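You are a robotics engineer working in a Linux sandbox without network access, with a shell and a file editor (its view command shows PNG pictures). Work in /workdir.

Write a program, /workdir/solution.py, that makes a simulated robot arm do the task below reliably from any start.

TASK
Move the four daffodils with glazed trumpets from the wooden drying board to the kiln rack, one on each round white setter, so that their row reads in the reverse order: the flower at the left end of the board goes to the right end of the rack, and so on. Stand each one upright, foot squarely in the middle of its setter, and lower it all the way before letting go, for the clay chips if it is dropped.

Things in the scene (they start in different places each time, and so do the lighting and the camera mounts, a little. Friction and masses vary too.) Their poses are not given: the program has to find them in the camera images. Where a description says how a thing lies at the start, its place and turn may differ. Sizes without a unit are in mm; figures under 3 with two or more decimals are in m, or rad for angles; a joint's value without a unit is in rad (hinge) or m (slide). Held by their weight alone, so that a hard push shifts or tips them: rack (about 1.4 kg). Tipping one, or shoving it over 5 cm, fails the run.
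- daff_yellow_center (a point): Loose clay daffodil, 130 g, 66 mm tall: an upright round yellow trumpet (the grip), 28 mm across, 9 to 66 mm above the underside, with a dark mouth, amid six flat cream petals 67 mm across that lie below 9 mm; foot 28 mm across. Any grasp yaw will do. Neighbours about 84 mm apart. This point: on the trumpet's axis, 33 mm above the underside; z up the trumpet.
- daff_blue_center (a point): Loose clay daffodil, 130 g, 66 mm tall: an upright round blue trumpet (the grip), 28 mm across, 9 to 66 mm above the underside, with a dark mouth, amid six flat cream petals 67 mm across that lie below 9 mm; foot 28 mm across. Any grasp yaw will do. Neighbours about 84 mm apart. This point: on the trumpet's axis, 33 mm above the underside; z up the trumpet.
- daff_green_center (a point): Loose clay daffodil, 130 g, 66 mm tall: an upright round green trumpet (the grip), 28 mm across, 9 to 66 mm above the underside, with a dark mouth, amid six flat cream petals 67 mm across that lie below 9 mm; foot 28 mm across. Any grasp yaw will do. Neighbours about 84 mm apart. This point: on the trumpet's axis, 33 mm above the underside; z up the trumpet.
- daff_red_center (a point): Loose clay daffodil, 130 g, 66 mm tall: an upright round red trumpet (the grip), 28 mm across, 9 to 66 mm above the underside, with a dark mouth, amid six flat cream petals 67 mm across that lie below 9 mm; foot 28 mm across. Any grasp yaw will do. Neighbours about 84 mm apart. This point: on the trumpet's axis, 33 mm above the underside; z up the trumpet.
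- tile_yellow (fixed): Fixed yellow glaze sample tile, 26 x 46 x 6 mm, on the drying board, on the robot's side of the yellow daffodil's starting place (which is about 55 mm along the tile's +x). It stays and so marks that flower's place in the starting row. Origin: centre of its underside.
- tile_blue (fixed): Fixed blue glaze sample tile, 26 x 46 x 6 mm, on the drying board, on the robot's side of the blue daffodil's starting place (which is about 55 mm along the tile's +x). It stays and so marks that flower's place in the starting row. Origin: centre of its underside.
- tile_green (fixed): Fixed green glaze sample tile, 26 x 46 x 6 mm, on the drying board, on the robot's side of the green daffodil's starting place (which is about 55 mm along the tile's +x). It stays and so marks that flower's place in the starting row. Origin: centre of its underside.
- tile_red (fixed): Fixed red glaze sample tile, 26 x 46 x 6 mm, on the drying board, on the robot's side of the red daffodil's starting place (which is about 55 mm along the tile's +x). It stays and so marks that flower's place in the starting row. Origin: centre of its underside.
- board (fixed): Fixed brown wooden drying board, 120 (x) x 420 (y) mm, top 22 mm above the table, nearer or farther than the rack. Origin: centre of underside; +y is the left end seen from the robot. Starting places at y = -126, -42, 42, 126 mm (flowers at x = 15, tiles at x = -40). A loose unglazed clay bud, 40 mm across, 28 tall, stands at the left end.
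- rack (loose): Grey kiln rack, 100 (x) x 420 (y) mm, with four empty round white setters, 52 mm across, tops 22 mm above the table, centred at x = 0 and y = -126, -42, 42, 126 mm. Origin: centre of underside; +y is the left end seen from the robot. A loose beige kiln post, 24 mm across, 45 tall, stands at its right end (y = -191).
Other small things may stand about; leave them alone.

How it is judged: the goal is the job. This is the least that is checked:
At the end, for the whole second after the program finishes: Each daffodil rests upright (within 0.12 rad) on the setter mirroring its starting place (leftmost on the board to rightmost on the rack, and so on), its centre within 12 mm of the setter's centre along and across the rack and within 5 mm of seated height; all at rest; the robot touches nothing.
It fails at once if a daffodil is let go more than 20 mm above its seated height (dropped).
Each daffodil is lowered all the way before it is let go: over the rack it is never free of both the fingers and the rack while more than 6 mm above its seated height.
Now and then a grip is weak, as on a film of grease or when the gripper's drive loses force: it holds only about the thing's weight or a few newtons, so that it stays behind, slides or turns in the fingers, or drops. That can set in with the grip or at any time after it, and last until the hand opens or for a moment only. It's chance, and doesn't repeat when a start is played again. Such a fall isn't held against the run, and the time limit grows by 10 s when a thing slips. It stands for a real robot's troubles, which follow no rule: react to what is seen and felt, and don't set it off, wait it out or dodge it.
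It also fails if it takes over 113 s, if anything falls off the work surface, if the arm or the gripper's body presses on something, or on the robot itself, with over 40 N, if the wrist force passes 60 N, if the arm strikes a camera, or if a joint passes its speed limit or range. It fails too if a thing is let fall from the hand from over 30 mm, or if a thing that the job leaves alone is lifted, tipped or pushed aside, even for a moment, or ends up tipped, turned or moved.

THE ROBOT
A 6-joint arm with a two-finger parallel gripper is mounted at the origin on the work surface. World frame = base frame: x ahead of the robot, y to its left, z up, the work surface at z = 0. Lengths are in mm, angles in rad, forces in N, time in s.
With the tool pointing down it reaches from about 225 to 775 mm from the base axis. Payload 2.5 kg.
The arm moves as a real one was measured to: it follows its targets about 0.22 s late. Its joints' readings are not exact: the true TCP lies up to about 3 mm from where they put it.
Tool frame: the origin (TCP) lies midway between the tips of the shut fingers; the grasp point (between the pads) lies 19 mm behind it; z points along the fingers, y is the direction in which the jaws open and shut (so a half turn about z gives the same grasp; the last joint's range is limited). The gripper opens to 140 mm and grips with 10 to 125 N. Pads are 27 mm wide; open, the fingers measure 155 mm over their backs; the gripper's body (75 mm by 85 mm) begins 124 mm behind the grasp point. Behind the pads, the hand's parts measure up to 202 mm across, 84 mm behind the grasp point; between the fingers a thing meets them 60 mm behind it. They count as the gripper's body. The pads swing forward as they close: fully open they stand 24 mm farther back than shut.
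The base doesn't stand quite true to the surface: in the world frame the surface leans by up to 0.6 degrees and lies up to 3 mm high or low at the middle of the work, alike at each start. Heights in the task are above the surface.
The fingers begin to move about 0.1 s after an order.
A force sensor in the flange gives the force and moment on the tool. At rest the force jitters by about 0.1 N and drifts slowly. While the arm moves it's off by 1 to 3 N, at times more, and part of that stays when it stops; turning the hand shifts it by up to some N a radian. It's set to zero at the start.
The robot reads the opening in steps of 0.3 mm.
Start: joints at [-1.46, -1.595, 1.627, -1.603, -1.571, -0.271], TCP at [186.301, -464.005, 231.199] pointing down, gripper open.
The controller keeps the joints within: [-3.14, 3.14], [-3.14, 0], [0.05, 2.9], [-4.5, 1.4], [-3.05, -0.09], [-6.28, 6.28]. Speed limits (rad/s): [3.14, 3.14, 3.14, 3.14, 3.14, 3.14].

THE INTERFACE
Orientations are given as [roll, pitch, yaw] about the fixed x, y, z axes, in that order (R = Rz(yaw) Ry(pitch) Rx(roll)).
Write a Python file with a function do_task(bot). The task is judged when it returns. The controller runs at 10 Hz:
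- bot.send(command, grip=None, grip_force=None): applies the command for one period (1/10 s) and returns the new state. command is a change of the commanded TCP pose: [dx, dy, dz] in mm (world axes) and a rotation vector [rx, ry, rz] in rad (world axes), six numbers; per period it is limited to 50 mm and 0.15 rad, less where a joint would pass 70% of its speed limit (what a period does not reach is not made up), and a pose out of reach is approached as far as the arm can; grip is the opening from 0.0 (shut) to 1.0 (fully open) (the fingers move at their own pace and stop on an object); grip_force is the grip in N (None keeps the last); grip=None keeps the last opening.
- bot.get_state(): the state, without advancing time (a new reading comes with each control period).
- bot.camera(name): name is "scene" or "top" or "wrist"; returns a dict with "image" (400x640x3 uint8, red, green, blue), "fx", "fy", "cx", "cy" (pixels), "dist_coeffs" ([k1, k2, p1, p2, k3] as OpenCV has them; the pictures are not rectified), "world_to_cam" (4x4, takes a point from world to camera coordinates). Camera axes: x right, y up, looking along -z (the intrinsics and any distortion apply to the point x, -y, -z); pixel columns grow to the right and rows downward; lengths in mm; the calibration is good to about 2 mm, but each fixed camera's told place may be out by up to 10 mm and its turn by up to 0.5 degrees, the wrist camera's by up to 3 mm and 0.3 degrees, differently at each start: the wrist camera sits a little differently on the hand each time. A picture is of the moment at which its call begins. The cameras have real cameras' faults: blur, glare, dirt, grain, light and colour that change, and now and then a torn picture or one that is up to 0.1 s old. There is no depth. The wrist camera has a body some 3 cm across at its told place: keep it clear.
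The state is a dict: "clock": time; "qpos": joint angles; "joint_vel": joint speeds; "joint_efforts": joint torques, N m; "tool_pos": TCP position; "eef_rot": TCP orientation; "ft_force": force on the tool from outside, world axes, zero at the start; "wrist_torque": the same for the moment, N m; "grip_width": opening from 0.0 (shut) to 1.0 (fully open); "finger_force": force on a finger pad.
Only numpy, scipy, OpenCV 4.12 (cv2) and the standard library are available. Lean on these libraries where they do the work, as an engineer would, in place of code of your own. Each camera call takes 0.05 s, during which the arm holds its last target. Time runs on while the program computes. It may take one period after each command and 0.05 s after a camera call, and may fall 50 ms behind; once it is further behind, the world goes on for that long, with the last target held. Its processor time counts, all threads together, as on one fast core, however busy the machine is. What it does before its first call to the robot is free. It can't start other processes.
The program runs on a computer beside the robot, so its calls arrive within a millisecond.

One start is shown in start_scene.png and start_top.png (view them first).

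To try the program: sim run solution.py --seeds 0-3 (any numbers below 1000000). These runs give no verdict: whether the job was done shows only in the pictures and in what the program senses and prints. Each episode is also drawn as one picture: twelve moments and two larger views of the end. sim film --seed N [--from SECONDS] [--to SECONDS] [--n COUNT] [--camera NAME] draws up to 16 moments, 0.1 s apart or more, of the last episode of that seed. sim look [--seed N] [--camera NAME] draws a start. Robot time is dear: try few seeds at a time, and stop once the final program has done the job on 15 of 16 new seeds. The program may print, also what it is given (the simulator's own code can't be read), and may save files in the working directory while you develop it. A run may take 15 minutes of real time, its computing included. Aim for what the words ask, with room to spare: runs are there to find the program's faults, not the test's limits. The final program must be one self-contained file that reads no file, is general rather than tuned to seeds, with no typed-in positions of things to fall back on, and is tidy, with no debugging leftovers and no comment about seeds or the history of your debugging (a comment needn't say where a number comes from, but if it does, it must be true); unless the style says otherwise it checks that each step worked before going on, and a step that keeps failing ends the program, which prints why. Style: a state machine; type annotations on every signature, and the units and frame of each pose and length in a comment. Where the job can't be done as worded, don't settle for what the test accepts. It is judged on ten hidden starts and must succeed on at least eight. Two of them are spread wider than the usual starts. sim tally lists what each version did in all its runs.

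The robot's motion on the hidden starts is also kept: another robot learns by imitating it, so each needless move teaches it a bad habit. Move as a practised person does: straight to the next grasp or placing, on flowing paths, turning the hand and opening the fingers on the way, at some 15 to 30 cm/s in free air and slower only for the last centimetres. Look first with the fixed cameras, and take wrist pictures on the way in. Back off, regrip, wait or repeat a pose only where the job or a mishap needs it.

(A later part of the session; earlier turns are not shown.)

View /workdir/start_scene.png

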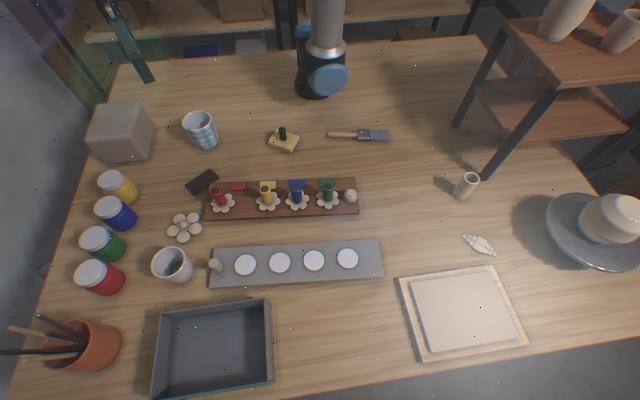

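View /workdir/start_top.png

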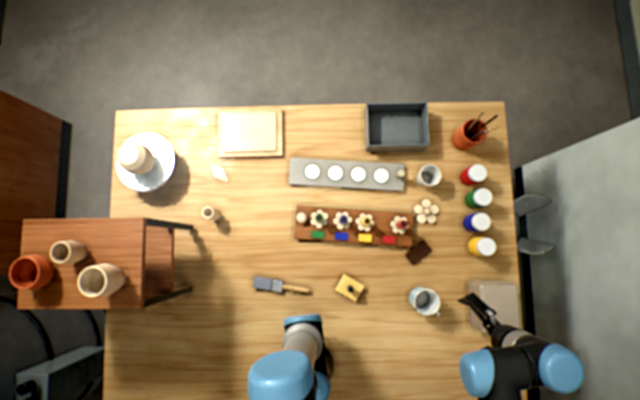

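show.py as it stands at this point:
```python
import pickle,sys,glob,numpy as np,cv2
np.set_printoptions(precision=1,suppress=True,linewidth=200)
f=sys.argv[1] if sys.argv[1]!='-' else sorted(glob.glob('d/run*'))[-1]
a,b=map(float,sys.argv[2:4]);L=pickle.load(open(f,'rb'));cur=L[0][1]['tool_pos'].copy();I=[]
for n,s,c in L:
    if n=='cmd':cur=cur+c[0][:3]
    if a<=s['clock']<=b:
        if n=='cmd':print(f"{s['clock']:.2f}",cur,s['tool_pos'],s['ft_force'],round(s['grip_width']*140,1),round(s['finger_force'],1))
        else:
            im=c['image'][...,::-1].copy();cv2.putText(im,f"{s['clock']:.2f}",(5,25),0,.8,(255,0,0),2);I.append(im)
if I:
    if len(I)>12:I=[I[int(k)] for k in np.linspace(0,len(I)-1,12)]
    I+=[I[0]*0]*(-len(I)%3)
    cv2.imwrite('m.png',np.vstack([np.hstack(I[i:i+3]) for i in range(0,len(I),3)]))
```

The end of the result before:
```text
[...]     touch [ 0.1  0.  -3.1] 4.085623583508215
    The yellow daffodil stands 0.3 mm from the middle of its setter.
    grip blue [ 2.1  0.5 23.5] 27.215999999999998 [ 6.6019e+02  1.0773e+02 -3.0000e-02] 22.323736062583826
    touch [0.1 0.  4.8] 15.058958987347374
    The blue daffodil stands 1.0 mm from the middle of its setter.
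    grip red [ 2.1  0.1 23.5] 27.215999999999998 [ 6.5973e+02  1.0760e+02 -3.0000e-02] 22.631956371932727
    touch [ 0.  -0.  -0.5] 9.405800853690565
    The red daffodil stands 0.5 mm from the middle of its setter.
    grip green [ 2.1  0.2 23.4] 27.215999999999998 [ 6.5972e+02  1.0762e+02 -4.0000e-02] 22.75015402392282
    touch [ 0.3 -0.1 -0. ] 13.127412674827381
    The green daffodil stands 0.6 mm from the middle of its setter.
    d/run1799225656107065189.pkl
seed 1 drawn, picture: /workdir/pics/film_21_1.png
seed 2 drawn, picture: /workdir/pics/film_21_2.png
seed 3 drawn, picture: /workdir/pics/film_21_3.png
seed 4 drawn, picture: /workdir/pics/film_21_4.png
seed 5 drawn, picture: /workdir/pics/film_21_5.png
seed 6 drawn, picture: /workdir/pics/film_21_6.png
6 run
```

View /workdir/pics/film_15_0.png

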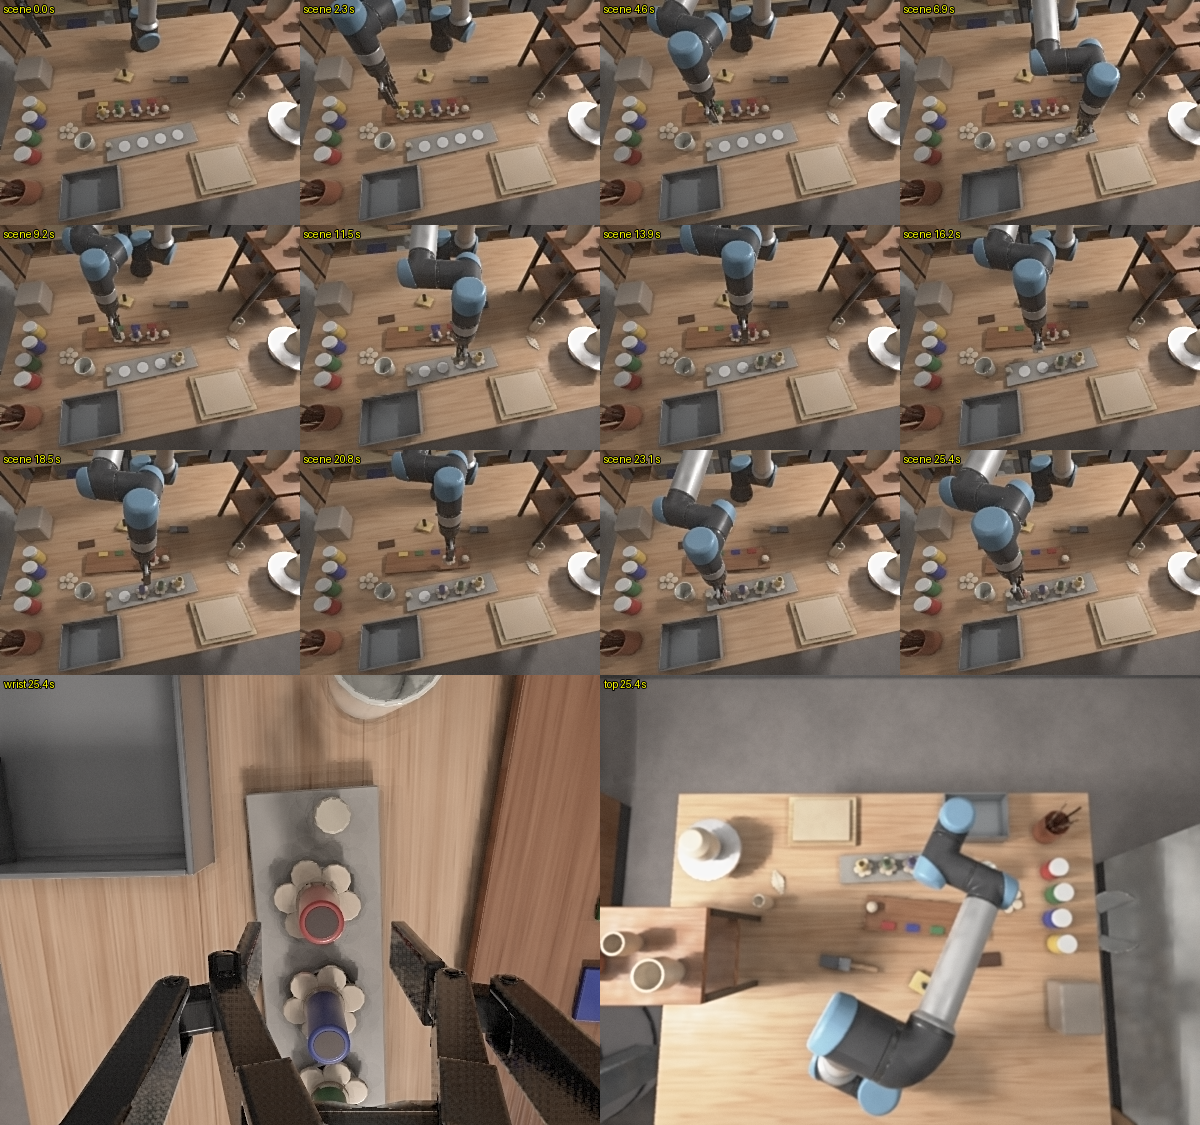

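```bash
cd /workdir; python3 show.py d/run1799225591282048401.pkl 1.5 9 >/dev/null; cp m.png m2.png; python3 show.py d/run1799225656107065189.pkl 5.5 14 | awk 'NR<22||NR>52'; python3 show.py d/run1799225649911470697.pkl 16 20; python3 show.py d/run1799225587373027484.pkl 1 9 | head -30
```

View /workdir/m2.png

View /workdir/m.png

```text
5.62 [629.6 177.7  98. ] [611.7 121.6  98.1] [ 0.4 -1.8 -0.9] 27.2 15.8
5.72 [641. 201.  98.] [620.4 146.4  98.2] [ 0.6 -0.6 -0.3] 27.2 15.8
5.88 [657.4 226.   96.6] [634.4 182.   98.2] [ 1.  -0.8 -0.5] 27.2 15.8
5.97 [662.5 232.6  88.8] [644.9 201.9  97.6] [ 1.4  0.4 -0.1] 27.2 15.8
6.12 [663.4 233.9  68.3] [656.8 222.6  91.8] [ 1.6 -0.6  0.6] 27.2 15.8
6.22 [663.5 233.9  56.6] [660.6 228.9  82.2] [ 0.9 -0.5 -0.3] 27.2 15.8
6.38 [665.4 233.9  50.5] [662.6 232.5  65.4] [ 0.6 -0.7 -1.5] 27.2 15.8
6.47 [665.4 233.9  49.1] [663.8 233.4  58. ] [ 0.7 -0.7 -1.6] 27.2 15.8
6.58 [665.4 233.9  47.7] [664.6 233.7  53.1] [ 1.6 -0.5 -1.4] 27.2 15.8
6.67 [665.4 233.9  46.3] [665.  233.8  50.1] [ 0.9 -0.9 -1.2] 27.2 15.8
6.78 [665.4 233.9  44.9] [665.2 233.9  48.1] [ 1.5 -0.8 -0.9] 27.2 15.8
6.88 [665.4 233.9  43.5] [665.3 233.9  46.4] [ 1.5 -1.  -0.6] 27.2 15.8
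6.97 [665.4 233.9  42.1] [665.3 233.9  44.9] [ 0.6 -0.7  1.8] 27.2 15.9
7.08 [665.4 233.9  40.7] [665.5 234.   43.8] [-0.4 -0.9  2.1] 27.2 16.4
7.17 [665.4 233.9  39.3] [665.5 234.   42.4] [ 0.2 -1.9  3. ] 27.2 17.0
7.28 [665.4 233.9  42.9] [665.5 234.   41.2] [ 1.3 -1.   2.4] 27.2 17.5
7.38 [665.4 233.9  42.9] [665.3 233.9  41.3] [ 1.1 -1.3 -0.7] 27.2 17.3
7.47 [665.4 233.9  42.9] [665.4 233.9  42.1] [ 1.2 -1.1  0.2] 49.6 0.0
7.62 [665.4 233.9  46.9] [665.4 233.9  42.8] [ 1.8 -1.2  0.5] 70.0 0.0
7.72 [665.4 233.9  58.9] [665.3 233.9  44.7] [ 1.4 -0.6 -0.2] 70.0 0.0
7.83 [665.3 233.8  78.9] [665.2 233.9  50.8] [ 1.2 -0.6 -1.2] 70.0 0.0
11.68 [663.1 149.7  85.6] [637.8 130.6  97.3] [ 2.4 -1.4 -0.3] 27.2 16.4
11.82 [663.8 150.2  65.6] [655.1 143.5  89.8] [ 2.1 -0.8 -0.1] 27.2 16.3
11.93 [663.8 150.2  54.7] [660.1 147.3  79.7] [ 2.6 -1.6 -0.9] 27.2 16.3
12.07 [663.6 150.3  50.9] [662.6 149.4  63.3] [ 0.6 -1.8 -1.4] 27.2 17.6
12.18 [663.6 150.3  49.5] [663.2 149.9  56.8] [ 1.6 -1.6 -1. ] 27.2 17.6
12.28 [663.6 150.3  48.1] [663.4 150.1  52.8] [ 1.7 -1.6 -0.8] 27.2 17.6
12.38 [663.6 150.3  46.7] [663.8 150.3  50.7] [-1.4 -1.  14.1] 27.2 18.9
12.47 [663.6 150.3  51.2] [664.5 150.3  50.6] [-3.1 -1.1 21.8] 27.2 19.5
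12.57 [663.6 150.3  51.2] [664.4 150.2  50.8] [ 1.8 -1.6  8.9] 27.2 18.4
12.68 [663.6 150.3  51.2] [663.7 150.2  50.5] [ 0.9 -1.4  0.2] 49.6 0.0
12.82 [663.6 150.3  55.2] [663.6 150.2  51.1] [ 1.3 -1.  -0.5] 70.0 0.0
12.93 [663.6 150.2  67.2] [663.5 150.2  53. ] [ 0.7 -1.2 -0.8] 70.0 0.0
13.03 [663.2 150.1  87.2] [663.4 150.2  59.2] [ 1.4 -2.  -2.5] 70.0 0.0
13.12 [659.1 149.2 105.4] [663.3 150.1  71.3] [ 2.7 -0.5 -0.7] 70.0 0.0
13.22 [647.3 146.4 113.9] [661.6 149.7  86.9] [ 2.6 -1.7  0. ] 70.0 0.0
13.38 [613.1 138.4 116. ] [652.3 147.5 105. ] [ 3.  -0.4 -0.2] 70.0 0.0
13.47 [587.8 132.5 116. ] [636.2 143.5 111.2] [ 0.6 -1.1 -0. ] 70.0 0.0
13.62 [549.8 123.6 116. ] [604.9 136.1 115.5] [ 2.5 -0.3  0.4] 70.0 0.0
13.72 [524.6 117.7 115.8] [580.6 130.3 116.5] [ 2.8 -1.  -0.1] 70.0 0.0
13.88 [498.4 111.5 109.4] [544.2 121.8 116.7] [ 1.3 -2.2  1.4] 70.0 0.0
13.97 [492.4 110.   95.1] [523.5 116.9 113.9] [-0.2 -0.7  0.1] 70.0 0.0
16.00 [598.5  29.5  97.7] [614.4  31.1  75.2] [ 2.5 -1.4 -1.4] 27.2 16.2
16.15 [564.   26.1  98. ] [604.3  30.   89.9] [ 4.1 -1.4 -0.6] 27.2 16.2
16.30 [525.2  22.1  98. ] [579.4  27.3  96.1] [ 4.  -0.5 -1. ] 27.2 16.2
16.40 [499.3  19.5  98. ] [555.6  24.6  97.9] [ 2.7 -1.2 -1.8] 27.2 16.2
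16.55 [463.1  15.9  97.9] [518.5  20.9  98.8] [ 2.5 -0.1 -2.9] 27.2 16.2
16.65 [448.2  14.4  95.1] [493.6  18.2  98.9] [ 0.3  0.2 -1.2] 27.2 16.2
16.80 [442.   13.7  76.5] [463.7  15.4  96.4] [ 0.1 -0.   0.2] 27.2 16.2
16.90 [441.9  13.7  64.3] [452.8  14.5  88.5] [ 1.4 -0.  -0.9] 27.2 16.2
17.05 [441.8  13.7  50.5] [445.   13.9  72.7] [ 1.5 -0.6 -1.5] 27.2 16.2
17.15 [441.8  13.7  49.7] [443.2  13.8  62.7] [ 3.  -0.9 -1.8] 27.2 16.2
17.30 [441.7  13.7  48.3] [442.   13.8  53.5] [ 1.7 -0.3 -0.8] 27.2 16.2
17.40 [441.7  13.7  46.9] [441.8  13.8  50.7] [ 1.4 -0.5 -1.3] 27.2 16.2
17.50 [441.7  13.7  45.5] [441.6  13.7  48.7] [ 2.1 -0.2 -1.7] 27.2 16.2
17.60 [441.7  13.7  44.1] [441.6  13.7  47.1] [ 1.6 -0.3 -1.8] 27.2 16.2
17.70 [441.7  13.7  42.7] [441.6  13.7  45.6] [ 1.5 -0.5 -2.1] 27.2 16.2
17.80 [441.7  13.7  41.3] [442.1  13.6  44.8] [-3.9  0.7 23.1] 27.2 18.2
17.90 [441.7  13.7  45.3] [442.8  13.4  44.6] [-8.3  1.7 37.7] 27.2 19.5
18.00 [441.7  13.7  45.3] [442.6  13.5  44.8] [ 1.1 -0.1 12.4] 27.2 17.4
18.10 [441.7  13.7  45.3] [441.7  13.7  44.6] [ 1.7 -0.9 -0. ] 49.6 0.0
18.25 [441.7  13.7  49.3] [441.7  13.7  45.2] [ 1.9 -1.  -0.7] 70.0 0.0
18.35 [441.7  13.7  61.3] [441.6  13.7  47.1] [ 1.9  0.5 -0.3] 70.0 0.0
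18.45 [441.8  13.8  81.3] [441.5  13.7  53.3] [ 2.2 -0.6 -1.4] 70.0 0.0
18.55 [444.2  15.3 101.9] [441.9  13.8  65.6] [ 2.2 -0.  -1.6] 70.0 0.0
18.65 [452.5  20.5 112.5] [443.5  14.4  81.9] [ 0.8 -1.  -0.2] 70.0 0.0
18.75 [469.4  31.  115.7] [448.1  17.   96.9] [ 1.4 -1.6  0.1] 70.0 0.0
18.85 [491.3  44.6 116. ] [457.8  22.9 107. ] [ 1.3 -0.8  0.3] 70.0 0.0
19.00 [524.4  65.3 116. ] [479.5  36.3 113.9] [ 0.3 -0.3 -0.6] 70.0 0.0
19.10 [546.4  79.  116. ] [499.4  48.3 115.9] [ 1.4 -0.7 -0.8] 70.0 0.0
19.25 [579.5  99.6 115.9] [530.7  67.8 116.7] [ 0.8 -1.8  1. ] 70.0 0.0
19.35 [598.  111.1 113.6] [552.9  81.4 117. ] [2.7 0.5 0.1] 70.0 0.0
19.50 [610.6 118.7  96.5] [582.8 100.3 114.8] [ 2.1 -0.8 -0.3] 70.0 0.0
19.60 [612.1 119.4  81.9] [596.5 109.1 107.7] [2.8 0.4 0.2] 70.0 0.0
19.75 [612.6 119.5  63.9] [607.4 116.3  91. ] [ 2.6 -0.2  0.9] 70.0 0.0
19.85 [612.9 119.4  51.9] [610.6 118.1  78.8] [2.5 0.6 0.6] 70.0 0.0
20.00 [616.4 122.2  44. ] [612.4 119.2  61.2] [ 2.4 -0.6  0.3] 70.0 0.0
1.07 [ 325.7 -380.9  197.3] [ 281.1 -408.8  208.3] [0.6 1.3 0.9] 70.0 0.0
1.18 [ 347.5 -367.9  192. ] [ 302.7 -396.   203.1] [0.3 1.5 0.4] 70.0 0.0
1.27 [ 369.4 -354.9  186.7] [ 324.5 -383.   197.8] [-0.1  1.   0.2] 70.0 0.0
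1.38 [ 391.3 -341.8  181.4] [ 346.3 -370.   192.5] [ 1.1  1.3 -0.5] 70.0 0.0
1.48 [ 413.1 -328.8  176.1] [ 368.1 -357.   187.3] [ 0.   1.  -1.9] 70.0 0.0
1.57 [ 435.  -315.8  170.8] [ 389.9 -344.   182. ] [0.3 0.4 0.4] 70.0 0.0
1.68 [ 456.8 -302.7  165.5] [ 411.7 -331.   176.7] [-0.6  2.1  0.6] 70.0 0.0
1.77 [ 477.3 -290.6  160. ] [ 433.5 -318.   171.4] [ 0.2  0.9 -0.2] 70.0 0.0
1.93 [ 494.2 -280.5  148.9] [ 462.2 -300.6  163.8] [1.  1.3 1.1] 70.0 0.0
2.02 [ 498.3 -278.   138. ] [ 477.3 -291.5  157.3] [-0.   2.3  0.7] 70.0 0.0
2.17 [ 493.8 -283.1  120.1] [ 491.5 -282.6  144.6] [0.8 2.4 1.5] 70.0 0.0
2.27 [ 488.  -289.   108.1] [ 493.8 -282.2  133.9] [-0.7  3.  -0. ] 70.0 0.0
2.42 [ 485.7 -295.    90.1] [ 490.7 -286.3  116.8] [0.3 2.3 1.1] 70.0 0.0
2.52 [ 485.7 -300.5   78.1] [ 488.6 -290.4  104.8] [-0.4  2.4  0.7] 70.0 0.0
2.67 [ 485.7 -300.5   60.1] [ 486.6 -296.8   87. ] [0.3 2.  0.9] 70.0 0.0
2.77 [ 485.7 -300.5   48.8] [ 486.3 -299.1   75. ] [-0.7  2.   0.6] 70.0 0.0
2.92 [ 485.7 -300.5   44. ] [ 485.8 -300.1   57.9] [0.3 2.9 0.8] 70.0 0.0
3.02 [ 485.7 -300.5   44. ] [ 485.7 -300.3   50.9] [-0.9  1.7  0.6] 70.0 0.0
3.12 [ 485.7 -300.5   45.5] [ 485.7 -300.4   47. ] [-0.2  2.9  0.6] 70.0 0.0
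3.23 [ 485.7 -300.5   45.5] [ 485.7 -300.5   45.8] [1.7 1.9 0.7] 47.6 0.3
3.33 [ 485.7 -300.5   45.5] [ 485.7 -300.5   45.6] [0.7 2.  0.8] 22.7 0.0
3.42 [ 485.7 -300.5   45.5] [ 485.7 -300.5   45.5] [1.  1.9 0.7] 0.6 0.0
3.52 [ 485.7 -300.5   45.5] [ 485.7 -300.5   45.5] [1.1 2.  0.8] 0.0 0.0
3.62 [ 485.7 -300.5   45.5] [ 485.7 -300.5   45.5] [0.9 2.2 0.8] 0.0 0.0
3.73 [ 485.7 -300.5   49.5] [ 485.7 -300.4   45.6] [0.9 1.8 0.9] 0.0 0.0
3.83 [ 485.7 -300.5   61.5] [ 485.6 -300.4   47.4] [0.2 2.4 0.2] 22.4 0.0
3.92 [ 485.7 -300.5   81.5] [ 485.6 -300.4   53.5] [-0.1  1.9 -1.1] 47.3 0.0
4.03 [ 485.7 -300.5  103.6] [ 485.7 -300.5   65.8] [-0.5  2.2 -1.4] 69.3 0.0
4.12 [ 485.7 -300.5  118.1] [ 486.  -300.8   82.8] [ 1.2  2.1 -0.6] 70.0 0.0
4.22 [ 485.7 -300.5  130.1] [ 486.2 -300.9   99.9] [1.1 1.9 0. ] 70.0 0.0
```

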